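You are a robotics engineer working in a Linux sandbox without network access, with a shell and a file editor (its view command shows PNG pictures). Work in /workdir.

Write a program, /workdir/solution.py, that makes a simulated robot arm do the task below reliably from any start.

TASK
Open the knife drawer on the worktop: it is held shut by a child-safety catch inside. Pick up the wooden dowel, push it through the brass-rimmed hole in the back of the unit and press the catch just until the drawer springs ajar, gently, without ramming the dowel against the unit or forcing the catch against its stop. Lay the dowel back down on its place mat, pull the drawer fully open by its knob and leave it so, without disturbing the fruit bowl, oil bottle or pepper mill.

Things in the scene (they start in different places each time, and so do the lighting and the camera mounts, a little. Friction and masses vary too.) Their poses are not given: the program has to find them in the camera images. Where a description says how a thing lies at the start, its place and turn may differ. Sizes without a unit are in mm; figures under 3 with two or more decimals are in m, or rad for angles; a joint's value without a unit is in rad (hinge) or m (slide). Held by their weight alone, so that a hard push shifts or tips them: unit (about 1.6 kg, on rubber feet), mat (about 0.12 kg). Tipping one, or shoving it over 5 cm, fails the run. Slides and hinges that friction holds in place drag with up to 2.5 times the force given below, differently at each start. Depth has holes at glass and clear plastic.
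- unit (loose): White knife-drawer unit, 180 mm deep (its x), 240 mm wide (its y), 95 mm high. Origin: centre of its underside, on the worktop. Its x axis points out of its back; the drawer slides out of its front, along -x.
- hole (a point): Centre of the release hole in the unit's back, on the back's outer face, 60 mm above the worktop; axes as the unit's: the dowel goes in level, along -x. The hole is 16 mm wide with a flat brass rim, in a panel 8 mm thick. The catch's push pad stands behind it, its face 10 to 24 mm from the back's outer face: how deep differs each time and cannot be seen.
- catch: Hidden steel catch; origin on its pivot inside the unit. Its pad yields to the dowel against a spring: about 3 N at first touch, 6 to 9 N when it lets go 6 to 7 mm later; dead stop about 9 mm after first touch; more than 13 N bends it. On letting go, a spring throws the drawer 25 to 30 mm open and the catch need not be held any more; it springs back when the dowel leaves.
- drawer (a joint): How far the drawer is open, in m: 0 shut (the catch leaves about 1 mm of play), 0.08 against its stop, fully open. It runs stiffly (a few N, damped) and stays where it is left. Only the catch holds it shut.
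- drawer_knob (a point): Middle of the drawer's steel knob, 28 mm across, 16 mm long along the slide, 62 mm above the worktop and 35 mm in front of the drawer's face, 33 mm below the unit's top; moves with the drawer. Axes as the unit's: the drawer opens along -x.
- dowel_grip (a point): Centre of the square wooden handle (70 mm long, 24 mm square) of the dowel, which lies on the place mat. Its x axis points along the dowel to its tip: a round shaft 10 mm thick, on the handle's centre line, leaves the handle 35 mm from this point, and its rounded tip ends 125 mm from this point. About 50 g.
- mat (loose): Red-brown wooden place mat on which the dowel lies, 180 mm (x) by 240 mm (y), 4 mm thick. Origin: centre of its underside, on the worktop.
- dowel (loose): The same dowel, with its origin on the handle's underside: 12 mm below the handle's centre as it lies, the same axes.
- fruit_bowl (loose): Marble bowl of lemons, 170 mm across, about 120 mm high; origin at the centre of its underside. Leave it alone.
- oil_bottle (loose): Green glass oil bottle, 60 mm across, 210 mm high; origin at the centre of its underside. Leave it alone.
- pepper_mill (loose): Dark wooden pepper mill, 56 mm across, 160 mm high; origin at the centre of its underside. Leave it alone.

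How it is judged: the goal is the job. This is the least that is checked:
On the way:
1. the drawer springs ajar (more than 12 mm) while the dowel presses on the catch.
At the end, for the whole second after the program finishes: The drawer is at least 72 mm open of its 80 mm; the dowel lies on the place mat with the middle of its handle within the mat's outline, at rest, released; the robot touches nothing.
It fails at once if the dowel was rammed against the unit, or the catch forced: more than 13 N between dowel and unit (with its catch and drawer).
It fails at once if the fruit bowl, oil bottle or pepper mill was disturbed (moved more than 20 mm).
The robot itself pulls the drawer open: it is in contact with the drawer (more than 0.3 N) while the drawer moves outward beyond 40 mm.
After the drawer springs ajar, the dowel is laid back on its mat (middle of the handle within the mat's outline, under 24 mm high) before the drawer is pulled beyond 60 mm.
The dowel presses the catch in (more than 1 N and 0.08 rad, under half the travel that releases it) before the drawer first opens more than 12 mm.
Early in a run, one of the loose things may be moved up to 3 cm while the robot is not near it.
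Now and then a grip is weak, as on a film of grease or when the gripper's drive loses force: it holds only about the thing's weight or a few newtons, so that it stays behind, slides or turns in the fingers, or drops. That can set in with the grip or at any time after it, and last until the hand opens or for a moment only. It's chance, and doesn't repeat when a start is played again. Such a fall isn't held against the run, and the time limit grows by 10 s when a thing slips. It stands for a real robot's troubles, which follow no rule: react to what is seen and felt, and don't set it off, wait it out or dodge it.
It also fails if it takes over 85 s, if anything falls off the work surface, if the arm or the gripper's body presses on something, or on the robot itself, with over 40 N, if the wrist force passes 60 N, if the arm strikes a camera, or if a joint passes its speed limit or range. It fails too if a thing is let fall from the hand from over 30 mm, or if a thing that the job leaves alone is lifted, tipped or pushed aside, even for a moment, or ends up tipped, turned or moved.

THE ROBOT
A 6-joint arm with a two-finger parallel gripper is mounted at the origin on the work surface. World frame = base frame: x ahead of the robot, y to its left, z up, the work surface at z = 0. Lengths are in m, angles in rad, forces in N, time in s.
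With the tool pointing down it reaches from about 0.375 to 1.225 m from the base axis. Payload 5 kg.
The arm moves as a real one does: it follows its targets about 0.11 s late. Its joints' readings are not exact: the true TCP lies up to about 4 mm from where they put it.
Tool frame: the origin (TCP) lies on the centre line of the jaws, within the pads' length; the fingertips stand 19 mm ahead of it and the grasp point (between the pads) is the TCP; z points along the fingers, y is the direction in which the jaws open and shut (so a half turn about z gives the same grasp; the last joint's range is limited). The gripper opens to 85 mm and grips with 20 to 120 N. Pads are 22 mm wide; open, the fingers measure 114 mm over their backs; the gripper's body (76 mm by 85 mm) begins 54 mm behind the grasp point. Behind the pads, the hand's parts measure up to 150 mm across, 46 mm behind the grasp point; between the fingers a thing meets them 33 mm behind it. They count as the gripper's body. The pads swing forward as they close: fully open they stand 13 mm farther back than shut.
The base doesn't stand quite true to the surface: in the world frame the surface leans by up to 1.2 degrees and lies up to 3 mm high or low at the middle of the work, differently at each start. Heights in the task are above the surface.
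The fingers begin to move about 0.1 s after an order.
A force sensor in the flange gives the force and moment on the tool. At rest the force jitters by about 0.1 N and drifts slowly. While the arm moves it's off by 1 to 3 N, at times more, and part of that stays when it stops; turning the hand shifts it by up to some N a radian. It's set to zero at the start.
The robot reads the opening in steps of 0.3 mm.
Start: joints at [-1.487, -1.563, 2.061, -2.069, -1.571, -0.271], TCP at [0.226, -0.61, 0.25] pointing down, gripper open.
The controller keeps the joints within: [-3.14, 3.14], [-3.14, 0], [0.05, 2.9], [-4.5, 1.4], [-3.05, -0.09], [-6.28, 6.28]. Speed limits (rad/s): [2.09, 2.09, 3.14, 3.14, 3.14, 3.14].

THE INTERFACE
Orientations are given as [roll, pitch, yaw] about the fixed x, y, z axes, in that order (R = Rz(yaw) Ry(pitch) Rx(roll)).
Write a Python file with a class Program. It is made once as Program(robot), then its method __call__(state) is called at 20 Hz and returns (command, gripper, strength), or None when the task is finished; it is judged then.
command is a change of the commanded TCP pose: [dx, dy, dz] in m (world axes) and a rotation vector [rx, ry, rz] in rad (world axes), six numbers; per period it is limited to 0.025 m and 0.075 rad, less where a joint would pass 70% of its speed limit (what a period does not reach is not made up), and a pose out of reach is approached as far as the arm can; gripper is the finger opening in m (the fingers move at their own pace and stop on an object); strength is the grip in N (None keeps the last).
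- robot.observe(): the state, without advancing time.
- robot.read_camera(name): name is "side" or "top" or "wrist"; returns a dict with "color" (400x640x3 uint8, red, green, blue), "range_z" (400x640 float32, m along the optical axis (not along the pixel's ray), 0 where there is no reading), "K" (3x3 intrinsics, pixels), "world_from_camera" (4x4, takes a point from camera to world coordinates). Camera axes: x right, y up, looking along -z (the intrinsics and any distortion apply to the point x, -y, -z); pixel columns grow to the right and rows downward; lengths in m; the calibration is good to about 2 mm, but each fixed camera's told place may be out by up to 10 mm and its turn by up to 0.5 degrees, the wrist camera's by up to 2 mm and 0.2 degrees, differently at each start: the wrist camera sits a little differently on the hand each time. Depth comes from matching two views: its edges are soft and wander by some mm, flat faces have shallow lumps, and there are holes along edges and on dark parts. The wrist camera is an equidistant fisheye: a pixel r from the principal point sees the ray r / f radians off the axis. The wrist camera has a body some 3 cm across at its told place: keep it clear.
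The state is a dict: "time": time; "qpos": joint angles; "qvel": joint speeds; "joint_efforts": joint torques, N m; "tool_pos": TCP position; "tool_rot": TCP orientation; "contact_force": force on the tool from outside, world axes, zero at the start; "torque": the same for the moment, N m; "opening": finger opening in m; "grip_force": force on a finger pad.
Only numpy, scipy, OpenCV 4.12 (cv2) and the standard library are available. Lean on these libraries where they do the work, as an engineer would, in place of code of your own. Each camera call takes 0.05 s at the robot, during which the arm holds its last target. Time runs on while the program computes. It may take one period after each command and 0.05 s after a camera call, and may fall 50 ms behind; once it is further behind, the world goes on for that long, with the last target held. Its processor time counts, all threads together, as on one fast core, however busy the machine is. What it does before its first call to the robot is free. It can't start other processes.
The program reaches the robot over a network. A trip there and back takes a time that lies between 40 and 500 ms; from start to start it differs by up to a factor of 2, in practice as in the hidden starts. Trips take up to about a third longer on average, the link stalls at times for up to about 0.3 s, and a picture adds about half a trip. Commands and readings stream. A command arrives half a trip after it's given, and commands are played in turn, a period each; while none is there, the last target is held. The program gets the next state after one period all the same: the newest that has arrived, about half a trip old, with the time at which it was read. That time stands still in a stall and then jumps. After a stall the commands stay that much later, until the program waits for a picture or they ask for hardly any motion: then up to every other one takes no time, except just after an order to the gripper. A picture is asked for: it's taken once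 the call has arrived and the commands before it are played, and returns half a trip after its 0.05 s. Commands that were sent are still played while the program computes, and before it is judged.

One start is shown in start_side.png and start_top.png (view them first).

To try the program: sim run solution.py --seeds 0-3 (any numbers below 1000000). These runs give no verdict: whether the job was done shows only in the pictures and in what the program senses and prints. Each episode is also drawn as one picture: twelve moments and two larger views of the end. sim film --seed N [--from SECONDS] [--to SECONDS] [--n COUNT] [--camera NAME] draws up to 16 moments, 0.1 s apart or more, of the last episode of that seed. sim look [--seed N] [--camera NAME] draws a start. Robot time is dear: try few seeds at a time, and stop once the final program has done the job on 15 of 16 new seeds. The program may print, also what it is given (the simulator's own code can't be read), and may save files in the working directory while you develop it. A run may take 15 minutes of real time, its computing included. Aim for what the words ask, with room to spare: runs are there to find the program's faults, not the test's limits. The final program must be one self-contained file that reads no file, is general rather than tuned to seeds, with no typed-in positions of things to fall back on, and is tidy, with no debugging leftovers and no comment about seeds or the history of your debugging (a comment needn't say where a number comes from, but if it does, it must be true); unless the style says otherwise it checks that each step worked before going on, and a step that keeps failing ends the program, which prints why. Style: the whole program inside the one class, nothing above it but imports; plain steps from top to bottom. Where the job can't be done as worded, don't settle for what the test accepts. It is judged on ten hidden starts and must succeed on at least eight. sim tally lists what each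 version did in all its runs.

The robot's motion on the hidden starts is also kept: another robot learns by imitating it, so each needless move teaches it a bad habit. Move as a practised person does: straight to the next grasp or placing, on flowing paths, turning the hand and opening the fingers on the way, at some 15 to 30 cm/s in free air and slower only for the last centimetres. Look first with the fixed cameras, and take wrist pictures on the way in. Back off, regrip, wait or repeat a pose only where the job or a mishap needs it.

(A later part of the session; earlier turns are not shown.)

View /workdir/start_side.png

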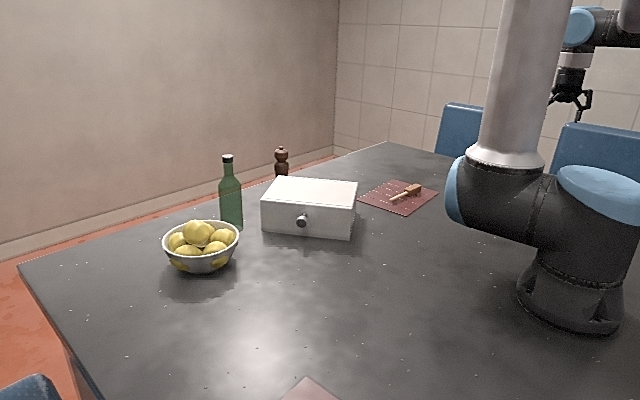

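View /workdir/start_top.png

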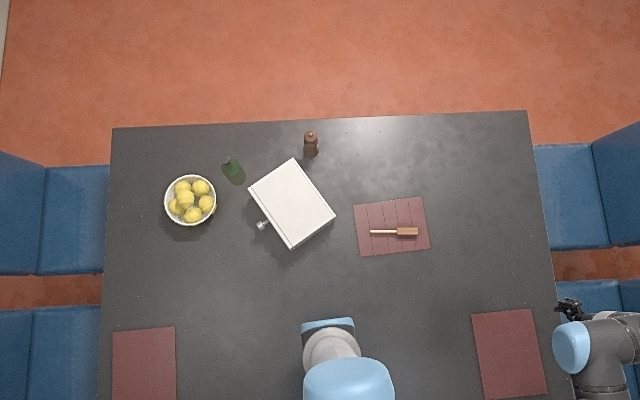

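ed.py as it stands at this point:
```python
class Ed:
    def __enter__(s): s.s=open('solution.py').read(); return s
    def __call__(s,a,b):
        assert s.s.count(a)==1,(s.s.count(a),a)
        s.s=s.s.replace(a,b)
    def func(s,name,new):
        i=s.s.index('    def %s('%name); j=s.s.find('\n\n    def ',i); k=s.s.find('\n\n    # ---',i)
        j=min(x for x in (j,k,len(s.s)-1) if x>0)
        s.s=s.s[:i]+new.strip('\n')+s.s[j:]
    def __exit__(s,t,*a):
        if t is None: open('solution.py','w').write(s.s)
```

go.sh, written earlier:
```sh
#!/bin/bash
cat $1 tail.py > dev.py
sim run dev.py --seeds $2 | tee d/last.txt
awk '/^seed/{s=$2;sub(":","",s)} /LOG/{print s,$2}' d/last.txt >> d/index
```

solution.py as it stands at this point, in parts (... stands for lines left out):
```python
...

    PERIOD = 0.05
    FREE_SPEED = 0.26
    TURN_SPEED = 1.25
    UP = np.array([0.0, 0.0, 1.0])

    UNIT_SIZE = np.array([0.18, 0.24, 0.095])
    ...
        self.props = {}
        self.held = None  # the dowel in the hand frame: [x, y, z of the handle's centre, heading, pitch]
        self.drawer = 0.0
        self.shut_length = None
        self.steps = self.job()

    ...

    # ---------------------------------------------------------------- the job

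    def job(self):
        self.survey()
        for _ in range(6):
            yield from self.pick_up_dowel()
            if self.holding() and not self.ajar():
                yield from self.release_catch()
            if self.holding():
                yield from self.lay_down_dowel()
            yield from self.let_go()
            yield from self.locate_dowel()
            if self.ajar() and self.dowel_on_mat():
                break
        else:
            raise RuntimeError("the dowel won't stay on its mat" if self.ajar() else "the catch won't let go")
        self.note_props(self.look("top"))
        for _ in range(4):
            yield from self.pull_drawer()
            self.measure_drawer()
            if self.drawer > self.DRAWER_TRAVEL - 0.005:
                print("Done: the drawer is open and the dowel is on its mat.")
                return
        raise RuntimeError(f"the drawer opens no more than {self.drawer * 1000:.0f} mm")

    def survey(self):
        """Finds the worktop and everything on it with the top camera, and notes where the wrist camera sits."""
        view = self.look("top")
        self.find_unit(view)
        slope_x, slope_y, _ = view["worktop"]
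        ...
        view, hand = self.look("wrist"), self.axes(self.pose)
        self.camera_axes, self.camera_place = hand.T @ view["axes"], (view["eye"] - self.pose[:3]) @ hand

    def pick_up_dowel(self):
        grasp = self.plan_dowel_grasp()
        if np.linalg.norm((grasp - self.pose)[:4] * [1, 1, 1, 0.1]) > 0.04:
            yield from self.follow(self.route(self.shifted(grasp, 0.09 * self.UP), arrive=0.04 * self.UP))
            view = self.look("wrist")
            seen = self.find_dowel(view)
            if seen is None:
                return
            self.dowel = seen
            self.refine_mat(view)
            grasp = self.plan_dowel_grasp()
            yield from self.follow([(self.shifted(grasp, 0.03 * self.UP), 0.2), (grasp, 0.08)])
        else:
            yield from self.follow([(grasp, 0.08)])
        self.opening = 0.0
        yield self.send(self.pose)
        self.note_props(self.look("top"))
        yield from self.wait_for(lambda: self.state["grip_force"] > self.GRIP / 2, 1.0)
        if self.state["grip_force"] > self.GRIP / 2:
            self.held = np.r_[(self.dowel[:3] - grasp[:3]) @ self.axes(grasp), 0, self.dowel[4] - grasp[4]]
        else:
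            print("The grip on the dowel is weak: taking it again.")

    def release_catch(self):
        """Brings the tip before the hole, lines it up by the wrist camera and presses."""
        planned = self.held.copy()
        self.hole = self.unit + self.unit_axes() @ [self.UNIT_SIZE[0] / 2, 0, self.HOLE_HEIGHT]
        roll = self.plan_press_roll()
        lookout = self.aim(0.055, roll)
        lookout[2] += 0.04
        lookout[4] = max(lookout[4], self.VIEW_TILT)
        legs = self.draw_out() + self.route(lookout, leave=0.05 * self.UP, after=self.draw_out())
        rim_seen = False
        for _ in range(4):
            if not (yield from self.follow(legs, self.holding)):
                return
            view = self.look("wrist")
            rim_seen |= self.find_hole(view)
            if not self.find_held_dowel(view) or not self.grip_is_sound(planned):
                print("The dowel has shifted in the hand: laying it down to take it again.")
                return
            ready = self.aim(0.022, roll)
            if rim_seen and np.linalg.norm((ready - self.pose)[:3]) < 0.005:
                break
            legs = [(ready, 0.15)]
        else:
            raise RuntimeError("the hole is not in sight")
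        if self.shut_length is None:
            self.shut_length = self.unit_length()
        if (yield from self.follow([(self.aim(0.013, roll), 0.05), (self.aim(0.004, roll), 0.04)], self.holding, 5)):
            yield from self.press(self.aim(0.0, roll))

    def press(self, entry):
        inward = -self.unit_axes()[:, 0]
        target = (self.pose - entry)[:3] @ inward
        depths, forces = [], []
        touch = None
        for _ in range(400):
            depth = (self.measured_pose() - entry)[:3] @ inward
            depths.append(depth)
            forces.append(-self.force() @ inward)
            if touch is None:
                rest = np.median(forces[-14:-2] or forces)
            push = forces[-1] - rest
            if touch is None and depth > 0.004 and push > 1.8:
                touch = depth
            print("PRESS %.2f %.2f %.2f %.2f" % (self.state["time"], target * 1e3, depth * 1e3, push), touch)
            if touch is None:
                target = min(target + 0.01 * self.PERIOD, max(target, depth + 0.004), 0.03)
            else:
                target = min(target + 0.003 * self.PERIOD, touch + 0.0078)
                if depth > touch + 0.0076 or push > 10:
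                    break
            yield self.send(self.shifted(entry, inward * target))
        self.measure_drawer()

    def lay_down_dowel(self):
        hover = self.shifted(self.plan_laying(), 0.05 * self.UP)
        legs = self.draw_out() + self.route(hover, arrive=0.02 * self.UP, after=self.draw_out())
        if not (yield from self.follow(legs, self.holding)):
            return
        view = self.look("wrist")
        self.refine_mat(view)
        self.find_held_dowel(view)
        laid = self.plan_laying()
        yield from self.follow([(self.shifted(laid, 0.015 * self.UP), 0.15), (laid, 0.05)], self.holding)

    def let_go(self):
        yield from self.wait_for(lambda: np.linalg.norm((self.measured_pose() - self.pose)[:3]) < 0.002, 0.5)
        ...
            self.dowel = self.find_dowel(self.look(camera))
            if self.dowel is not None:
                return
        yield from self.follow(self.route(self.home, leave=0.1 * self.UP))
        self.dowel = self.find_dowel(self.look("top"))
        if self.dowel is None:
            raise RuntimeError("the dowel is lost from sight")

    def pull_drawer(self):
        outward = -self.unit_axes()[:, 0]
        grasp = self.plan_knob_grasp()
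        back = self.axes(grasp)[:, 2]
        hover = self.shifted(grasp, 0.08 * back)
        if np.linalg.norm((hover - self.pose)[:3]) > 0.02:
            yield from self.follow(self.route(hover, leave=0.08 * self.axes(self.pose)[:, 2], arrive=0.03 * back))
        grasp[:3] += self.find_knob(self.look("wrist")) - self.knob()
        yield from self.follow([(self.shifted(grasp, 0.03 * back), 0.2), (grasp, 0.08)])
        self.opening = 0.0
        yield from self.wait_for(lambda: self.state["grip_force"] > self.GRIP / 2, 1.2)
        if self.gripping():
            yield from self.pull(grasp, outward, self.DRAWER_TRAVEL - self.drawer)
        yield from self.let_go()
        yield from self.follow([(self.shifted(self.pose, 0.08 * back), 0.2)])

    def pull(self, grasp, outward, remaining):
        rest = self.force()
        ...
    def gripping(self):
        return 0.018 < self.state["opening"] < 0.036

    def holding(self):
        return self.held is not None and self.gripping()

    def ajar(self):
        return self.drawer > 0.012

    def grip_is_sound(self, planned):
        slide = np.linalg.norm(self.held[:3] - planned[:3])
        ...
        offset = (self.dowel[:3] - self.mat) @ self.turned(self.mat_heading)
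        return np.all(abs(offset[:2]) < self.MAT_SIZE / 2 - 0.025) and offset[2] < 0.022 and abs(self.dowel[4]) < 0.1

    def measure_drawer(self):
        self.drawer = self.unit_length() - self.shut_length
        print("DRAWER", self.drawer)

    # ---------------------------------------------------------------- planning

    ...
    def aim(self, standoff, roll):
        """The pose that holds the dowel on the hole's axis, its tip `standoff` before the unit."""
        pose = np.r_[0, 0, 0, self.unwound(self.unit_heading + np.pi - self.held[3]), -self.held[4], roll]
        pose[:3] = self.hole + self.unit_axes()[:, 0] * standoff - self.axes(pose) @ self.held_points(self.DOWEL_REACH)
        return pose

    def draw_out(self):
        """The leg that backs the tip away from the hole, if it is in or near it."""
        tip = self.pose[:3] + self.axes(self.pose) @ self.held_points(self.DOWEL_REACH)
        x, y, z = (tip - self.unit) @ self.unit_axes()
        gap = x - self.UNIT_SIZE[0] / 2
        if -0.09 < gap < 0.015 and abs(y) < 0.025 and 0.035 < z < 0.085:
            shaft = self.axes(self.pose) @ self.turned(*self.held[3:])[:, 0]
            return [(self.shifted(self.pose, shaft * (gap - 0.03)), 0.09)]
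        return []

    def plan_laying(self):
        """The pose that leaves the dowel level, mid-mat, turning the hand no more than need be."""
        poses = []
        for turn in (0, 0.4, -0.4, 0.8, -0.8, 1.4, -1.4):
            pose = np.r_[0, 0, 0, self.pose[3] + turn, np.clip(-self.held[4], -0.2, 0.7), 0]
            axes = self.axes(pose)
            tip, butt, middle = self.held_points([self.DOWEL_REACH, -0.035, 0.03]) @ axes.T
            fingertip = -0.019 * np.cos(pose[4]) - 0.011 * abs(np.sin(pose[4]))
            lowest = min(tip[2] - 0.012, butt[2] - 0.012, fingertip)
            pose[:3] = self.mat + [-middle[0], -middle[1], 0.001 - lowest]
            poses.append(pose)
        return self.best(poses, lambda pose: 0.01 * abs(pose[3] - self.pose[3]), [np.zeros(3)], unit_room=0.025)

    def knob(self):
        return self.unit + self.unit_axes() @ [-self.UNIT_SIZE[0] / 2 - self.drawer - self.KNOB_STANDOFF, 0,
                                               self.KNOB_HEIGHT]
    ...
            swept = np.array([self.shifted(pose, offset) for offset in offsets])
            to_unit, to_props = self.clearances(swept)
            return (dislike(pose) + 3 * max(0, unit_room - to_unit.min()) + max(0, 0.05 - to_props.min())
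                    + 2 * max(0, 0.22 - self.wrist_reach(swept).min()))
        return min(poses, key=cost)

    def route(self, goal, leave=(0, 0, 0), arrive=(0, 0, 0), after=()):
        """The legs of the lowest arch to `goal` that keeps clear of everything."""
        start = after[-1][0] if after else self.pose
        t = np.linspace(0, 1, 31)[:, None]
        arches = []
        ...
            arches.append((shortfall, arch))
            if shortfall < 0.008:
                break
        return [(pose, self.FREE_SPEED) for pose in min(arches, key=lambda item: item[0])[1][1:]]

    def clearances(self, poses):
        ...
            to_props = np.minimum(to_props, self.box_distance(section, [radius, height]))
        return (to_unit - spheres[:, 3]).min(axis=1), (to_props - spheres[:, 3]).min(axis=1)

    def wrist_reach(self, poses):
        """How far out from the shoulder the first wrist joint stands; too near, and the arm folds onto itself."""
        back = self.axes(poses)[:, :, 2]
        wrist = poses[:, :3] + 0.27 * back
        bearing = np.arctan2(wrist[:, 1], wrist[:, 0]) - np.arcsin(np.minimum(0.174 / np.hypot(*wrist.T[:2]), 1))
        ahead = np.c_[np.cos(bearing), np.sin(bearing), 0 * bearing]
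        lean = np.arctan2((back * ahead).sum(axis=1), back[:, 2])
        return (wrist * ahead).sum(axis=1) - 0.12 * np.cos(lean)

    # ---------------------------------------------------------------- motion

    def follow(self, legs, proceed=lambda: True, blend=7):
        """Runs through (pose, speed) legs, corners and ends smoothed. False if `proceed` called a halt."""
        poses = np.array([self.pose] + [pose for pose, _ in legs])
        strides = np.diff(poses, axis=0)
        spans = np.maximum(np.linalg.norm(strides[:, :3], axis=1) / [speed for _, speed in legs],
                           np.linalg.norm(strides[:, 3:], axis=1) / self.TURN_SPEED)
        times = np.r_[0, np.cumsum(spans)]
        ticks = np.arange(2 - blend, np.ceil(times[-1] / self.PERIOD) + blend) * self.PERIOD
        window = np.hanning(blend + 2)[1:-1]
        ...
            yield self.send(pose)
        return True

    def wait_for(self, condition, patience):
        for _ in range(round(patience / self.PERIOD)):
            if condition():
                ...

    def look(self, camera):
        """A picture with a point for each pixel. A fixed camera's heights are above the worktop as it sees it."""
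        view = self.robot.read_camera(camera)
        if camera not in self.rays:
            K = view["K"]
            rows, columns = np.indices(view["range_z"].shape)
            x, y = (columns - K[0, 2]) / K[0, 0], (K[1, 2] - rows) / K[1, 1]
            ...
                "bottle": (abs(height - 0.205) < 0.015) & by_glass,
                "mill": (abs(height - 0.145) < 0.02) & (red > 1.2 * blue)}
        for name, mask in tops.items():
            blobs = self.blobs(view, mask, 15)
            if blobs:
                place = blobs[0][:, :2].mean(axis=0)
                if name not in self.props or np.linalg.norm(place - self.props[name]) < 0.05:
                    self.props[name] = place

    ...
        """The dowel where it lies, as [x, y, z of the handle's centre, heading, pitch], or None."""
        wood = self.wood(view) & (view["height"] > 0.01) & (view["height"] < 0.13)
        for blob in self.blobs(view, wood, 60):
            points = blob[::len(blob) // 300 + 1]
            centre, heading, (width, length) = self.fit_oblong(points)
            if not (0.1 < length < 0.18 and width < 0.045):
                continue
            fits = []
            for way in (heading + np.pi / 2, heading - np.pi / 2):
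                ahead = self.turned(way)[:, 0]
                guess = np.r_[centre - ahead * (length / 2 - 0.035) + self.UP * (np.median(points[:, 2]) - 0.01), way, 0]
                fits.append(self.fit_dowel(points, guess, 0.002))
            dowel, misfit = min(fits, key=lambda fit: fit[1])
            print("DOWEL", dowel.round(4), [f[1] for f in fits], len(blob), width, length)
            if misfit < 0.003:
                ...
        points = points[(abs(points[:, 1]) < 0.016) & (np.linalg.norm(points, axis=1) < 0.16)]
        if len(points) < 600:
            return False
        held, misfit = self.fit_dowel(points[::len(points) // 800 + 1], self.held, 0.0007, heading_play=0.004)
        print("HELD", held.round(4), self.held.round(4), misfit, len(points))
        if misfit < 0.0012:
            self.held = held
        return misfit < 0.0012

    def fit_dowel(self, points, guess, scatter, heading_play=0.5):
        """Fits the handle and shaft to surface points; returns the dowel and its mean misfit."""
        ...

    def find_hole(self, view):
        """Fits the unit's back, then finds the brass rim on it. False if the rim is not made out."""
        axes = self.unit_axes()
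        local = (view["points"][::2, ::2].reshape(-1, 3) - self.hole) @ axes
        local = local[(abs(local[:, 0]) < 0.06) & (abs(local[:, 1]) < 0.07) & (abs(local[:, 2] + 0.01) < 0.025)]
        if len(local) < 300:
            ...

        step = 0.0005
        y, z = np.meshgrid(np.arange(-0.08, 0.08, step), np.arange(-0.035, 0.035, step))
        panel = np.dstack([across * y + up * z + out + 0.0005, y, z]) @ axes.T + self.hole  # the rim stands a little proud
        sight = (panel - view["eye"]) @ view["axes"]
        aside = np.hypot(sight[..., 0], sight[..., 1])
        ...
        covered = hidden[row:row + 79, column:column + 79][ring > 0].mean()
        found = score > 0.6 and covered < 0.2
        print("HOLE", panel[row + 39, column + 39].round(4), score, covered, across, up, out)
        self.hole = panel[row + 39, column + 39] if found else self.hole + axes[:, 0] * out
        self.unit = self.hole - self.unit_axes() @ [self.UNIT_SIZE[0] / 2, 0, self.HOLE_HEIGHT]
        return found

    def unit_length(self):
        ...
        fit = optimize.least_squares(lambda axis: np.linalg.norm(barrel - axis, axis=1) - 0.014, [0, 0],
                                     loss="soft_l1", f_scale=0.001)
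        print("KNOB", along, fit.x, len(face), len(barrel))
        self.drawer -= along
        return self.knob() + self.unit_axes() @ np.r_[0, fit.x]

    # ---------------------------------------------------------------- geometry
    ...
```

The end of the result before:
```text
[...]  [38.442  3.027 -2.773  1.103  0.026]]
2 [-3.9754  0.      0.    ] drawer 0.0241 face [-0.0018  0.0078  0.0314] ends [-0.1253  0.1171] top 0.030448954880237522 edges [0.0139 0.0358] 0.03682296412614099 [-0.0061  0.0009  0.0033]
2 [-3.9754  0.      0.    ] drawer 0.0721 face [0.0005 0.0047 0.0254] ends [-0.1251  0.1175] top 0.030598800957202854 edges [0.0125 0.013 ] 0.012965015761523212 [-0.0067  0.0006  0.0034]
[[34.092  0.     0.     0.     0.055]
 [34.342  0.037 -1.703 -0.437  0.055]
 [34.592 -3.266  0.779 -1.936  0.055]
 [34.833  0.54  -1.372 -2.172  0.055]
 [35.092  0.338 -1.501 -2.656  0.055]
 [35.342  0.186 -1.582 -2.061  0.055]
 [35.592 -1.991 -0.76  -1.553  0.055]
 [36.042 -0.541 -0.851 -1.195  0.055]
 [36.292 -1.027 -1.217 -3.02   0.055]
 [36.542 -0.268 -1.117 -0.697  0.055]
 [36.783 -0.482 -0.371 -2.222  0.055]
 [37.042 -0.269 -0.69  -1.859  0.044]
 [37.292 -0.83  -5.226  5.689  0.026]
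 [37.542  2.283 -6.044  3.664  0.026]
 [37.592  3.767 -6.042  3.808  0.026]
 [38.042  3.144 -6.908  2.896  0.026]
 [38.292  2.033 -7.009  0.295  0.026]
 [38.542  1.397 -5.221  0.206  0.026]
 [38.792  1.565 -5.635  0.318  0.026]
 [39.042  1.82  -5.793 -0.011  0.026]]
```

```bash
cd /workdir; python3 - <<'E'
from ed import Ed
with Ed() as rep:
  rep("self.shut_length = None","self.shut_face = None")
  rep.func('job','''
    def job(self):
        self.survey()
        for _ in range(6):
            yield from self.pick_up_dowel()
            if self.holding() and not self.ajar():
                yield from self.release_catch()
            if self.holding():
                yield from self.lay_down_dowel()
            yield from self.open_fingers()
            yield from self.locate_dowel()
            if self.shut_face is not None and not self.ajar():
                self.measure_drawer()
            if self.ajar() and self.dowel_on_mat():
                break
        else:
            raise RuntimeError("the dowel won't stay on its mat" if self.ajar() else "the catch could not be released")
        for _ in range(4):
            yield from self.pull_drawer()
            self.measure_drawer()
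            if self.drawer > self.DRAWER_TRAVEL - 0.004:
                print(f"Done: the dowel is on its mat and the drawer is {self.drawer * 1000:.0f} mm open.")
                return
            print(f"The drawer is only {self.drawer * 1000:.0f} mm open.")
        raise RuntimeError("the drawer won't open fully")
''')
  rep.func('pick_up_dowel','''
    def pick_up_dowel(self):
        grasp = self.plan_dowel_grasp()
        astray = grasp - self.pose
        if np.hypot(*astray[:2]) > 0.012 or np.any(abs(astray[3:]) > 0.15):
            hover = self.shifted(grasp, 0.09 * self.UP)
            yield from self.follow(self.route(hover, self.rise(), arrive=0.03 * self.UP))
            view = self.look("wrist")
            self.refine_mat(view)
            self.dowel = self.find_dowel(view)
            if self.dowel is None:
                print("The dowel is not where it was seen.")
                return
            grasp = self.plan_dowel_grasp()
        yield from self.come_down(grasp, self.UP)
        yield from self.close_fingers()
        if self.gripping_firmly():
            self.held = np.r_[(self.dowel[:3] - grasp[:3]) @ self.axes(grasp), 0, self.dowel[4] - grasp[4]]
        else:
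            print("No firm grip on the dowel.")
''')
  rep.func('release_catch','''
    def release_catch(self):
        """Brings the tip before the hole, lines it up by the wrist camera and presses."""
        as_taken = self.held.copy()
        roll = self.plan_press_roll()
        lookout = self.shifted(self.aim(0.055, roll), 0.04 * self.UP)
        lookout[4] = max(lookout[4], self.VIEW_TILT)
        legs = self.route(lookout, self.draw_out(), leave=0.05 * self.UP)
        rim_seen = False
        for look in range(4):
            if not (yield from self.follow(legs, self.gripping_firmly)):
                print("The grip on the dowel has given way.")
                return
            view = self.look("wrist")
            rim_seen |= self.find_hole(view)
            if not self.find_held_dowel(view) or np.any(abs(self.held - as_taken) > [0.012, 0.005, 0.008, 1, 0.15]):
                print("The dowel has shifted in the hand.")
                return
            if rim_seen and look > 0:
                break
            legs = [(self.aim(0.022, roll), 0.15)]
        else:
            raise RuntimeError("the hole is not in sight")
        if self.shut_face is None:
            self.shut_face = self.find_drawer_face()
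        yield from self.settle()
        legs = [(self.aim(0.014, roll), 0.06), (self.aim(0.0025, roll), 0.04)]
        if (yield from self.follow(legs, self.gripping_firmly, blend=5)):
            yield from self.press(self.aim(0.0, roll))
        if not self.ajar():
            print("The catch has not let go.")
''')
  rep.func('press','''
    def press(self, entry):
        """Feels for the catch's pad, then presses on in small steps until the drawer is seen to jump."""
        inward = -self.unit_axes()[:, 0]
        target = free = (self.pose - entry)[:3] @ inward
        forces = []
        for _ in range(200):
            depth = (self.measured_pose() - entry)[:3] @ inward
            forces.append(self.force())
            rest = np.median(forces[-12:-2] or forces, axis=0)
            felt = self.force() - rest
            if -felt @ inward > 2.0:
                break
            if np.linalg.norm(felt) > 4.0 or depth > 0.028 or not self.gripping_firmly():
                return
            # The target never leads the last reading by more than could do harm there.
            speed, lead = (0.005, 0.0015) if target < 0.003 else (0.012, 0.004)
            free, target = depth, max(target, min(target + speed * self.PERIOD, depth + lead))
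            yield self.send(self.shifted(entry, inward * target))
        print("TOUCH", free, depth, target, felt @ self.unit_axes(), np.std(forces[:-2], axis=0))
        if depth < 0.006:
            return
        target = max(target, free + 0.0065)
        legs = [(self.shifted(entry, inward * target), 0.01)]
        while (yield from self.follow(legs, lambda: (rest - self.force()) @ inward < 10.0, blend=1)):
            self.measure_drawer()
            print("STEP", round(target - free, 5), round((self.measured_pose() - entry)[:3] @ inward - free, 5), (self.force() - rest) @ self.unit_axes(), self.drawer)
            target += 0.0005
            if self.drawer > 0.005 or target > depth + 0.009:
                break
            legs = [(self.shifted(entry, inward * target), 0.005)]
        for _ in range(3):
            if 0.005 < self.drawer < 0.015:
                self.measure_drawer()
''')
  rep.func('lay_down_dowel','''
    def lay_down_dowel(self):
        hover = self.shifted(self.plan_laying(), 0.05 * self.UP)
        if (yield from self.follow(self.route(hover, self.draw_out(), arrive=0.02 * self.UP), self.holding)):
            view = self.look("wrist")
            self.refine_mat(view)
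            self.find_held_dowel(view)
            yield from self.come_down(self.plan_laying(), self.UP)
        if not self.holding():
            print("The dowel has slipped from the hand.")
''')
  rep.func('let_go','@@')
  rep('@@\n\n','')
  rep("self.route(self.home, leave=0.1 * self.UP)","self.route(self.home, self.rise(), leave=0.05 * self.UP)")
  rep.func('pull_drawer','''
    def pull_drawer(self):
        grasp = self.plan_knob_grasp()
        back = self.axes(grasp)[:, 2]
        hover = self.shifted(grasp, 0.08 * back)
        if np.linalg.norm((hover - self.pose)[:3]) > 0.02:
            yield from self.follow(self.route(hover, self.rise(), leave=0.05 * self.UP, arrive=0.03 * back))
        grasp = self.shifted(grasp, self.find_knob(self.look("wrist")) - self.knob())
        self.measure_drawer()
        yield from self.come_down(grasp, back)
        yield from self.close_fingers()
        if self.gripping_firmly():
            yield from self.pull()
        yield from self.open_fingers()
        yield from self.follow([(self.shifted(self.pose, 0.08 * back), 0.2)])
''')
  rep.func('pull','''
    def pull(self):
        """Draws the drawer out to where its stop should be, and on by small steps until the stop is felt."""
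        outward = -self.unit_axes()[:, 0]
        end = self.shifted(self.pose, outward * (self.DRAWER_TRAVEL - self.drawer))
        drags = []

        def sliding():
            if (end - self.measured_pose())[:3] @ outward < 0.015:
                drags.append(-self.force() @ outward)
            return self.gripping_firmly() and not (drags and drags[-1] > np.percentile(drags, 30) + 2.5)

        legs = [(self.shifted(end, -0.005 * outward), 0.1), (self.shifted(end, 0.0008 * outward), 0.02)]
        for _ in range(5):
            if not (yield from self.follow(legs, sliding)):
                break
            yield from self.wait_for(lambda: not sliding(), 0.2)
            legs = [(self.shifted(self.pose, 0.0008 * outward), 0.02)]
        print("PULL", (self.pose - end)[:3] @ outward, np.round(drags, 1))
''')
  rep.func('gripping','''
    def holding(self):
        return self.held is not None and self.state["opening"] > 0.015

    def gripping_firmly(self):
        return 0.018 < self.state["opening"] < 0.032 and self.state["grip_force"] > self.GRIP / 2
''')
  rep('''    def holding(self):
        return self.held is not None and self.gripping()

''','')
  rep.func('grip_is_sound','@@');rep('@@\n\n','')
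  rep.func('measure_drawer','''
    def measure_drawer(self):
        self.drawer = self.shut_face - self.find_drawer_face()
''')
  rep.func('unit_length','''
    def find_drawer_face(self):
        """Where the side camera sees the drawer's face along the slide; only its changes are exact."""
        view = self.look("side")
        centre, axes = self.slide_frame = self.slide_frame or (self.unit * [1, 1, 0], self.unit_axes())
        x, y, z = cv2.split(self.moved(view["points"], axes.T, -centre @ axes))
        face = x[(abs(abs(y) - 0.06) < 0.03) & (abs(z - 0.055) < 0.02) & (abs(x + 0.13) < 0.075)]
        if len(face) < 50:
            raise RuntimeError("the side camera can't see the drawer")
        return np.median(face)
''')
  rep("self.shut_face = None","self.slide_frame = self.shut_face = None")
  rep("        self.drawer -= along\n","")
  rep("return self.knob() + self.unit_axes() @ np.r_[0, fit.x]","return self.knob() + self.unit_axes() @ np.r_[along, fit.x]")
  rep('''        pose[:3] = self.hole + self''','''        pose[:3] = self.hole() + self''')
  rep("    def knob(self):",'''    def hole(self):
        return self.unit + self.unit_axes() @ [self.UNIT_SIZE[0] / 2, 0, self.HOLE_HEIGHT]

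    def knob(self):''')
  rep('''        axes = self.unit_axes()
        local = (view["points"][::2, ::2].reshape(-1, 3) - self.hole) @ axes''','''        hole, axes = self.hole(), self.unit_axes()
        local = (view["points"][::2, ::2].reshape(-1, 3) - hole) @ axes''')
  rep("@ axes.T + self.hole  #","@ axes.T + hole  #")
  rep('''        self.hole = panel[row + 39, column + 39] if found else self.hole + axes[:, 0] * out
        self.unit = self.hole - self.unit_axes() @ [self.UNIT_SIZE[0] / 2, 0, self.HOLE_HEIGHT]
''','''        hole = panel[row + 39, column + 39] if found else hole + axes[:, 0] * out
        self.unit = self.unit + hole - self.hole()
''')
  rep.func('draw_out','''
    def draw_out(self):
        """The leg that backs the tip away from the hole, if it is in or near it."""
        tip = self.pose[:3] + self.axes(self.pose) @ self.held_points(self.DOWEL_REACH)
        gap, *aside = (tip - self.hole()) @ self.unit_axes()
        if gap < 0.015 and np.hypot(*aside) < 0.025:
            return [(self.shifted(self.pose, self.unit_axes()[:, 0] * (0.03 - gap)), 0.09)]
        return []

    def rise(self):
        """The leg that lifts the open fingers off the dowel, if they are that low."""
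        return [(self.shifted(self.pose, 0.035 * self.UP), 0.2)] if self.pose[2] < 0.06 else []
''')
  rep.func('plan_laying','''
    def plan_laying(self):
        """The pose that leaves the dowel level, mid-mat, turning the hand no more than need be."""
        poses = []
        for turn in (0, 0.4, -0.4, 0.8, -0.8, 1.4, -1.4):
            pose = np.r_[0, 0, 0, self.unwound(self.pose[3] + turn), np.clip(-self.held[4], -0.2, 0.8), 0]
            handle, middle = self.held_points([0, 0.03]) @ self.axes(pose).T
            fingertip = -0.019 * np.cos(pose[4]) - 0.011 * abs(np.sin(pose[4]))
            pose[:3] = self.mat + [-middle[0], -middle[1], 0.001 - min(handle[2] - 0.012, fingertip)]
            poses.append(pose)
        return self.best(poses, lambda pose: 0.01 * abs(pose[3] - self.pose[3]), [np.zeros(3)], unit_room=0.025)
''')
  rep('''        return min(poses, key=cost)
''','''        b = min(poses, key=cost); sw = np.array([self.shifted(b, o) for o in offsets]); print("BEST", b.round(3), np.min(self.clearances(sw), axis=1).round(3), self.wrist_reach(sw).min().round(3))
        return min(poses, key=cost)
''')
  rep('''    def route(self, goal, leave=(0, 0, 0), arrive=(0, 0, 0), after=()):
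        """The legs of the lowest arch to `goal` that keeps clear of everything."""
        start = after[-1][0] if after else self.pose''','''    def route(self, goal, first_legs, leave=(0, 0, 0), arrive=(0, 0, 0)):
        """`first_legs`, then the lowest arch from there to `goal` that keeps clear of everything."""
        start = first_legs[-1][0] if first_legs else self.pose''')
  rep("        return [(pose, self.FREE_SPEED) for","        print('ROUTE', len(arches), min(a[0] for a in arches))\n        return first_legs + [(pose, self.FREE_SPEED) for")
  rep.func('wrist_reach','''
    def wrist_reach(self, poses):
        """How far out from the shoulder the first wrist joint stands; too near, and the arm folds onto itself."""
        back = self.axes(poses)[:, :, 2]
        ahead = self.bearing(poses)
        ahead = np.c_[np.cos(ahead), np.sin(ahead), 0 * ahead]
        lean = np.arctan2((back * ahead).sum(axis=1), back[:, 2])
        return ((poses[:, :3] + 0.27 * back) * ahead).sum(axis=1) - 0.12 * np.cos(lean)

    def bearing(self, poses):
        """The base joint's angle for each pose."""
        x, y, _ = (poses[:, :3] + 0.27 * self.axes(poses)[:, :, 2]).T
        return np.arctan2(y, x) - np.arcsin(np.minimum(0.174 / np.hypot(x, y), 1))
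''')
  rep('''        spans = np.maximum(np.linalg.norm(strides[:, :3], axis=1) / [speed for _, speed in legs],
                           np.linalg.norm(strides[:, 3:], axis=1) / self.TURN_SPEED)
''','''        swings = np.diff(self.bearing(poses))
        spans = np.max([np.linalg.norm(strides[:, :3], axis=1) / [speed for _, speed in legs],
                        np.linalg.norm(strides[:, 3:], axis=1) / self.TURN_SPEED,
                        abs(swings) / self.BASE_SPEED, abs(strides[:, 3] - swings) / self.WRIST_SPEED], axis=0)
''')
  rep("    TURN_SPEED = 1.25\n","    TURN_SPEED, BASE_SPEED, WRIST_SPEED = 1.3, 1.1, 1.6\n")
  rep("    def wait_for(",'''    def come_down(self, pose, above):
        """Takes out the sideways error first, then comes in from `above`, slowly at the last."""
        height = np.clip((self.pose - pose)[:3] @ above / 2, 0, 0.03)
        yield from self.follow([(self.shifted(pose, height * above), 0.2), (pose, 0.08)])

    def close_fingers(self):
        yield from self.move_fingers(0.0, self.gripping_firmly)

    def open_fingers(self):
        self.held = None
        yield from self.move_fingers(self.OPEN, lambda: self.state["opening"] > self.OPEN - 0.012)
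        if self.state["opening"] < 0.035:
            raise RuntimeError("the fingers won't open")

    def move_fingers(self, opening, done):
        """While the fingers move, the top camera checks whether the things to keep clear of have moved."""
        self.opening = opening
        yield self.send(self.pose)
        self.note_props(self.look("top"))
        yield from self.wait_for(done, 1.2)

    def settle(self):
        """Once the arm is at rest, counts on from where it is, in case it ever fell short of a command."""
        def still():
            return abs(self.state["qvel"]).max() < 0.005
        yield from self.wait_for(still, 0.6)
        if still():
            error = self.measured_pose() - self.pose
            print("SETTLE", error.round(5))
            self.pose = self.pose + (error + np.pi) % (2 * np.pi) - np.pi

    def wait_for(''')
  rep('''        view = self.robot.read_camera(camera)
''','''        view = self.robot.read_camera(camera)
        self.state = self.robot.observe()
''')
  rep('''            blobs = self.blobs(view, mask, 15)
            if blobs:
''','''            blobs = self.blobs(view, mask, 15)
            if blobs:
                print("PROP", name, len(blobs[0]), blobs[0][:, :2].mean(axis=0), round(self.state["time"], 1))
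''')
  rep('''            points = blob[::len(blob) // 300 + 1]
''','''            points = blob[::len(blob) // 300 + 1]
            points = points[self.unit_distance(points) > 0.003]
            if len(points) < 50:
                continue
''')
  rep('''                guess = np.r_[centre - ahead * (length / 2 - 0.035) + self.UP * (np.median(points[:, 2]) - 0.01), way, 0]
                fits.append(self.fit_dowel(points, guess, 0.002))
''','''                handle = centre - ahead * (length / 2 - 0.035)
                slope, top = np.polyfit((points - handle) @ ahead, points[:, 2], 1)
                fits.append(self.fit_dowel(points, np.r_[handle[:2], top - 0.01, way, np.arctan(slope)], 0.002))
''')
  rep('''        held, misfit = self.fit_dowel(points[::len(points) // 800 + 1], self.held, 0.0007, heading_play=0.004)
        print("HELD", held.round(4), self.held.round(4), misfit, len(points))
        if misfit < 0.0012:
            self.held = held
        return misfit < 0.0012
''','''        for turn in (0, -0.5, 0.5, -1.0):
            guess = np.r_[self.held[:3], 0, self.held[4] + turn]
            held, misfit = self.fit_dowel(points[::len(points) // 800 + 1], guess, 0.0007, heading_play=0.002)
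            print("HELD", held.round(4), self.held.round(4), misfit, len(points))
            if misfit < 0.0018:
                self.held = held
                return True
        return False
''')
E
sed -i 's/^sim run dev.py --seeds $2 | tee d\/last.txt/sim run dev.py --seeds $2 > d\/last.txt/' go.sh; ./go.sh solution.py 3-6; cut -c1-230 d/last.txt
```

```text
seed 3: ran (22.57 s, 0.07 s of it while the program computed)
  peaks (forces smoothed over 0.04 s; joint_speed as a share of its limit): {'wrist_N': 12.48, 'joint_speed': 0.39}
  printed:
    LOG d/r_1799214217047726161.pkl
    PROP bowl 1447 [0.65478104 0.43965942] 0.1
    PROP bottle 50 [0.7415407 0.2410838] 0.1
    PROP mill 127 [0.7804719  0.04908092] 0.1
    DOWEL [ 0.3426 -0.3678  0.0139 -0.2286  0.0348] [np.float64(0.00324545339719407), np.float64(0.001951287977616898)] 309 0.03279758244752884 0.16642417013645172
    BEST [ 0.347 -0.369  0.027 -0.229  0.52   0.   ] [0.228 0.527] 0.245
    ROUTE 1 -0.19211971412769369
    DOWEL [ 0.345  -0.3529  0.0083 -0.2364 -0.0005] [np.float64(0.0030024333527730843), np.float64(0.0006218967221111291)] 3843 0.02579961158335209 0.16430231928825378
    BEST [ 0.35  -0.354  0.021 -0.236  0.52   0.   ] [0.212 0.515] 0.232
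    PROP bowl 1454 [0.6554461 0.4395381] 3.1
    PROP bottle 45 [0.74394006 0.24206607] 3.1
    PROP mill 115 [0.784238   0.04951891] 3.1
    BEST [ 0.575 -0.138  0.073  2.082  0.52   0.   ] [-0.031  0.177] 0.521
    ROUTE 1 -0.009207972893961504
    HOLE [ 0.5292 -0.0124  0.057 ] 0.9092977046966553 0.0 -0.002427482634746241 0.01474290964930911 0.0075426083217880625
    HELD [-1.120e-02 -5.000e-04 -8.700e-03  1.600e-03 -5.224e-01] [-0.0108  0.     -0.0088  0.     -0.52  ] 0.00085024320273082 7901
    HOLE [ 0.5292 -0.0126  0.057 ] 0.920936107635498 0.0 -0.0018189380824350876 0.01349808056815515 -0.00035885666079760523
    HELD [-1.100e-02 -4.000e-04 -8.700e-03  2.000e-03 -5.236e-01] [-1.120e-02 -5.000e-04 -8.700e-03  1.600e-03 -5.224e-01] 0.0008354164997154334 7951
    SETTLE [-6.0e-05  1.0e-05 -0.0e+00  5.0e-05  1.6e-04  9.0e-05]
    TOUCH 0.019372480946529783 0.019822548348503995 0.022449999999999963 [ 2.26099528  0.08452517 -0.02111382] [0.24176955 0.26533522 0.29824712]
    STEP 0.0065 0.00553 [ 4.69234542 -0.48122093 -0.38756683] 0.0005668551
    STEP 0.007 0.00616 [ 5.50346231 -0.62051516 -0.65585997] 0.0013402924
    STEP 0.0075 0.00678 [5.19132673 0.02854461 0.06129631] 0.011461839
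    BEST [ 0.368 -0.307  0.024  2.084  0.524  0.   ] [0.17  0.455] 0.478
    ROUTE 1 0.0
    HELD [-1.090e-02 -3.000e-04 -8.700e-03  1.200e-03 -5.235e-01] [-1.100e-02 -4.000e-04 -8.700e-03  2.000e-03 -5.236e-01] 0.0008770081300787055 7941
    BEST [ 0.366 -0.314  0.024  2.084  0.523  0.   ] [0.177 0.462] 0.482
    PROP bowl 1462 [0.65540355 0.43975234] 14.3
    PROP bottle 47 [0.7441761  0.24228749] 14.3
    PROP mill 127 [0.78308505 0.04737109] 14.3
    DOWEL [ 0.3687 -0.3172  0.0099  2.0862  0.0058] [np.float64(0.000621905339787453), np.float64(0.0028535905820409116)] 9070 0.027323255315423012 0.1560502052307129
    BEST [0.413 0.193 0.063 2.086 0.    0.   ] [0.019 0.178] 0.3
    ROUTE 3 -0.0008163857149527526
    KNOB -0.006956679239594109 [-0.00395352 -0.00167216] 6268 657
    PROP bowl 1459 [0.6556284  0.43983293] 18.8
    PROP bottle 47 [0.74412453 0.24209015] 18.8
    PROP mill 123 [0.7816551  0.04836881] 18.8
    PULL 0.0007999999999999961 [6.3 6.5 5.6 4.3 4.4 4.1 3.9 8.9 8.9]
    PROP bowl 1465 [0.65579194 0.4401026 ] 20.3
    PROP bottle 45 [0.74407613 0.24066804] 20.3
    PROP mill 112 [0.78339434 0.04982363] 20.3
    Done: the dowel is on its mat and the drawer is 80 mm open.
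seed 4: ran (23.67 s, 0.06 s of it while the program computed)
  peaks (forces smoothed over 0.04 s; joint_speed as a share of its limit): {'wrist_N': 8.88, 'joint_speed': 0.56}
  printed:
    LOG d/r_1799214216846041840.pkl
    PROP bowl 1368 [0.63801694 0.464577  ] 0.1
    PROP bottle 45 [0.7264982  0.30455944] 0.1
    PROP mill 104 [0.78338647 0.09511194] 0.1
    DOWEL [ 0.4613 -0.4824  0.0139  3.4304  0.0096] [np.float64(0.0019534414257415277), np.float64(0.0031593941307996062)] 268 0.03283447027206421 0.1625434309244156
    BEST [ 0.457 -0.484  0.027 -2.853  0.52   0.   ] [0.433 0.487] 0.597
    ROUTE 1 -0.4027939545576164
    DOWEL [ 0.4661 -0.4777  0.0195  3.4427 -0.0075] [np.float64(0.0006389166267256141), np.float64(0.002968783010708871)] 4212 0.025330524891614914 0.16215363144874573
    BEST [ 0.461 -0.479  0.033 -2.841  0.52   0.   ] [0.429 0.481] 0.597
    PROP bowl 1383 [0.63713485 0.46423504] 3.3
    PROP bottle 42 [0.7219432  0.30481178] 3.3
    PROP mill 110 [0.78121644 0.09732725] 3.3
    BEST [ 0.731 -0.018  0.071 -4.081  0.52  -0.55 ] [-0.031  0.04 ] 0.564
    ROUTE 1 -0.008648376209997075
    HOLE [0.6723 0.0901 0.065 ] 0.911034882068634 0.0 -4.862717258320564e-05 0.010619749576334984 0.017091048226981584
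    HELD [-1.200e-02 -1.000e-04 -8.400e-03  1.800e-03 -5.268e-01] [-0.0108 -0.     -0.0088  0.     -0.52  ] 0.0007914529413424691 7639
    HOLE [0.6723 0.0901 0.065 ] 0.9259070754051208 0.0 0.002904870976497061 -0.0021517576095752295 -0.0004611018439942796
    HELD [-1.210e-02 -2.000e-04 -8.300e-03  1.500e-03 -5.289e-01] [-1.200e-02 -1.000e-04 -8.400e-03  1.800e-03 -5.268e-01] 0.0008514794570522191 7687
    SETTLE [-5.00000e-05  1.00000e-05 -3.00000e-05  6.28314e+00  1.70000e-04
      9.00000e-05]
    TOUCH 0.014479225552896909 0.01496821230834121 0.01704999999999995 [ 3.4791567  -0.40306939 -0.27027625] [0.30370321 0.34552927 0.33703129]
    STEP 0.0065 0.00553 [ 5.07157299 -0.48044445  1.17774924] 0.00023770332
    STEP 0.007 0.00621 [ 4.54234582 -0.20971417  1.05240911] 9.725988e-05
    STEP 0.0075 0.00679 [ 4.7846421  -0.26324805  1.41417517] 0.016662508
    BEST [ 0.481 -0.423  0.034 -4.086  0.529  0.   ] [0.38  0.518] 0.651
    ROUTE 1 0.0
    HELD [-1.200e-02 -1.000e-04 -8.400e-03 -2.000e-03 -5.273e-01] [-1.210e-02 -2.000e-04 -8.300e-03  1.500e-03 -5.289e-01] 0.0006840398835238638 7381
    BEST [ 0.489 -0.426  0.035 -4.086  0.527  0.   ] [0.379 0.517] 0.658
    PROP bowl 1376 [0.6376047  0.46451434] 14.9
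    PROP bottle 40 [0.72108805 0.3049795 ] 14.9
    PROP mill 111 [0.7807585  0.09615061] 14.9
    DOWEL [ 0.4923 -0.4297  0.0206  2.2025 -0.0043] [np.float64(0.0006324926832983975), np.float64(0.002854304672151457)] 8671 0.028596123680472374 0.15299353003501892
    BEST [ 0.534  0.279  0.071 -4.084  0.    -0.2  ] [0.018 0.051] 0.396
    ROUTE 1 0.006884076915620131
    KNOB -0.009271684807150585 [-0.00377069 -0.00412881] 6365 664
    PROP bowl 1407 [0.6388482  0.46450287] 19.9
    PROP bottle 41 [0.7219682  0.30434966] 19.9
    PROP mill 106 [0.78065884 0.09762634] 19.9
    PULL 0.0007313984684017869 [2.1 1.7 1.8 0.8 1.1 0.8 4.8]
    PROP bowl 1402 [0.63961285 0.46449578] 21.4
    PROP bottle 38 [0.72204334 0.30502155] 21.4
    PROP mill 106 [0.78297466 0.09704404] 21.4
    Done: the dowel is on its mat and the drawer is 80 mm open.
seed 5: ran (20.77 s, 0.06 s of it while the program computed)
  peaks (forces smoothed over 0.04 s; joint_speed as a share of its limit): {'wrist_N': 6.38, 'joint_speed': 0.4}
  printed:
    LOG d/r_1799214216846526271.pkl
    PROP bowl 1452 [0.65303046 0.4369709 ] 0.1
    PROP bottle 50 [0.6841092  0.27771613] 0.1
    PROP mill 118 [0.8103973  0.13868439] 0.1
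    DOWEL [ 0.5874 -0.3176  0.0172  0.8663 -0.0252] [np.float64(0.0037631675193832695), np.float64(0.002348068022097943)] 340 0.03817787393927574 0.16526983678340912
    BEST [ 0.591 -0.314  0.03   0.866  0.52   0.   ] [0.214 0.444] 0.511
    ROUTE 1 -0.1719409438483695
    DOWEL [ 0.5917 -0.3087  0.015   0.8585  0.0035] [np.float64(0.0030005937692045934), np.float64(0.0005694556290522304)] 3955 0.026502208784222603 0.16387489438056946
    BEST [ 0.595 -0.305  0.028  0.859  0.52   0.   ] [0.205 0.434] 0.507
    PROP bowl 1470 [0.6523035  0.43822303] 4.0
    PROP bottle 56 [0.68481195 0.28079665] 4.0
    PROP mill 113 [0.8114741  0.13945828] 4.0
    BEST [ 0.661 -0.192  0.073  1.683  0.52   0.   ] [-0.031  0.204] 0.592
    ROUTE 1 -0.009207972893961393
    HOLE [ 0.6216 -0.0306  0.061 ] 0.9026806354522705 0.0 -0.0028475289289094942 0.009182416469150731 -0.025310830296584333
    HELD [-0.0107 -0.0011 -0.0086  0.002  -0.5183] [-0.0108  0.     -0.0088  0.     -0.52  ] 0.0007777971673709845 7748
    HOLE [ 0.6217 -0.0313  0.0605] 0.9163170456886292 0.0 -0.00032503058593202704 0.008542490973751392 0.00020327490498998365
    HELD [-0.0105 -0.001  -0.0087  0.002  -0.5186] [-0.0107 -0.0011 -0.0086  0.002  -0.5183] 0.0008209810821531034 7712
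    SETTLE [-3.0e-05 -1.0e-05  1.0e-05  4.0e-05  1.2e-04  1.2e-04]
    TOUCH 0.01138617738596371 0.011908659550239899 0.01381751357979665 [ 2.79184453 -0.64682811  0.45774127] [0.25775228 0.27921831 0.25024545]
    STEP 0.0065 0.00582 [ 5.75994511 -0.41425733  2.1422088 ] -1.7419457e-05
    STEP 0.007 0.00634 [ 5.66914197 -0.58681663  1.92436004] -4.42937e-05
    STEP 0.0075 0.00692 [ 5.43134197 -0.83239117  2.17005763] 0.022550352
    BEST [ 0.567 -0.271  0.029  1.685  0.519  0.   ] [0.111 0.358] 0.578
    ROUTE 1 0.0
    HELD [-0.0107 -0.0009 -0.0086  0.002  -0.5181] [-0.0105 -0.001  -0.0087  0.002  -0.5186] 0.0008667130079455457 7774
    BEST [ 0.56  -0.269  0.029  1.685  0.518  0.   ] [0.108 0.361] 0.572
    PROP bowl 1460 [0.65232885 0.43809158] 12.7
    PROP bottle 47 [0.6834172  0.27988487] 12.7
    PROP mill 122 [0.8121233  0.13868308] 12.7
    DOWEL [ 5.619e-01 -2.706e-01  1.570e-02  1.691e+00  1.500e-03] [np.float64(0.0006205534999803652), np.float64(0.002800288908921093)] 8852 0.026523301377892494 0.152253657579422
    BEST [ 0.592  0.207  0.066  1.687 -0.15  -0.6  ] [0.012 0.029] 0.363
    ROUTE 3 0.0046092747766793216
    KNOB -0.0021237184819221933 [-0.0023236  -0.00459637] 6494 573
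    PROP bowl 1468 [0.65278244 0.43801796] 16.9
    PROP bottle 54 [0.6851329 0.2815057] 16.9
    PROP mill 115 [0.8114865  0.13899346] 16.9
    PULL 0.000799999999999986 [10.8 10.   8.9  9.   9.7  9.4  9.1  9.2 12.8 12.8]
    PROP bowl 1475 [0.6525641 0.4382911] 18.5
    PROP bottle 44 [0.6824763 0.2814755] 18.5
    PROP mill 113 [0.810595  0.1398425] 18.5
    Done: the dowel is on its mat and the drawer is 79 mm open.
seed 6: ran (23.77 s, 0.07 s of it while the program computed)
  peaks (forces smoothed over 0.04 s; joint_speed as a share of its limit): {'wrist_N': 10.1, 'joint_speed': 0.54}
  printed:
    LOG d/r_1799214216845377569.pkl
    PROP bowl 1399 [0.63397336 0.409287  ] 0.1
    PROP bottle 43 [0.7414691  0.22055109] 0.1
    PROP mill 135 [0.76897216 0.12493794] 0.1
    DOWEL [ 0.5351 -0.377   0.0156  2.4602 -0.0061] [np.float64(0.0022272653603618094), np.float64(0.003918587886985307)] 317 0.03775421530008316 0.165068119764328
    BEST [ 0.531 -0.374  0.029 -3.823  0.52   0.   ] [0.333 0.462] 0.659
    ROUTE 1 -0.28899987710618413
    DOWEL [ 0.5337 -0.3662  0.0209  2.4642  0.0057] [np.float64(0.0006147377829609263), np.float64(0.0029783649199220516)] 4201 0.025977235287427902 0.16343148052692413
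    BEST [ 0.53  -0.363  0.034 -3.819  0.52   0.   ] [0.322 0.452] 0.652
    PROP bowl 1386 [0.6328761 0.4096298] 4.2
    PROP bottle 48 [0.73918027 0.22087921] 4.2
    PROP mill 143 [0.7676356  0.12456141] 4.2
    BEST [ 0.672 -0.045  0.073 -4.061  0.52   0.   ] [-0.031  0.09 ] 0.604
    ROUTE 1 -0.009207972893961393
    HOLE [0.6112 0.0698 0.0675] 0.906100869178772 0.0 -0.0029602817990155225 0.015250191770599603 0.010990808261394255
    HELD [-0.0116 -0.001  -0.0087  0.002  -0.5152] [-0.0108 -0.     -0.0088  0.     -0.52  ] 0.0006534488363086861 7805
    HOLE [0.6112 0.0699 0.068 ] 0.9146515130996704 0.0 0.00182317162440278 0.01524993482577005 -0.0005726795076797083
    HELD [-1.090e-02 -7.000e-04 -9.000e-03  1.000e-04 -5.156e-01] [-0.0116 -0.001  -0.0087  0.002  -0.5152] 0.0006794184530576224 7784
    SETTLE [-8.00000e-05 -2.00000e-05 -1.00000e-05  6.28329e+00  2.10000e-04
      1.20000e-04]
    TOUCH 0.02239640683606757 0.02271246065317477 0.025923908739538766 [ 3.65103456 -0.36910833  0.31394261] [0.24372589 0.31141032 0.25078804]
    STEP 0.0065 0.00551 [ 6.11943229  0.45480992 -0.45139339] 0.00039034337
    STEP 0.007 0.00631 [ 6.01111945  0.06490746 -0.23680631] 0.005354516
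    BEST [ 0.543 -0.326  0.036 -4.06   0.516  0.   ] [0.229 0.423] 0.634
    ROUTE 1 0.0
    HELD [-0.0116 -0.0006 -0.0087 -0.002  -0.5147] [-1.090e-02 -7.000e-04 -9.000e-03  1.000e-04 -5.156e-01] 0.0006844529782759818 7863
    BEST [ 0.538 -0.331  0.036 -4.06   0.515  0.   ] [0.235 0.429] 0.632
    PROP bowl 1388 [0.63255996 0.40964168] 15.2
    PROP bottle 46 [0.73766387 0.22069444] 15.2
    PROP mill 136 [0.76631737 0.12458853] 15.2
    DOWEL [ 0.5418 -0.3336  0.0212  2.2336  0.0037] [np.float64(0.000617090125220324), np.float64(0.0028984130925307256)] 9129 0.028299562633037567 0.15607422590255737
    BEST [ 0.468  0.257  0.074 -4.06   0.     0.   ] [0.019 0.067] 0.379
    ROUTE 2 0.0017253000633708285
    KNOB -0.009668344125410424 [-0.00358939 -0.00147222] 6617 686
    PROP bowl 1387 [0.6329934  0.40921226] 19.9
    PROP bottle 47 [0.73767924 0.22087477] 19.9
    PROP mill 134 [0.7665036  0.12508132] 19.9
    PULL 0.0007999999999999426 [ 9.9  9.4 10.2 10.   9.5  9.6  9.  14.8 14.8]
    PROP bowl 1406 [0.6331172  0.40884468] 21.5
    PROP bottle 46 [0.73687935 0.2214847 ] 21.5
    PROP mill 122 [0.76708126 0.1249629 ] 21.5
    Done: the dowel is on its mat and the drawer is 79 mm open.
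seed 3 drawn, picture: /workdir/pics/film_18_3.png
seed 4 drawn, picture: /workdir/pics/film_18_4.png
seed 5 drawn, picture: /workdir/pics/film_18_5.png
seed 6 drawn, picture: /workdir/pics/film_18_6.png
4 run
```

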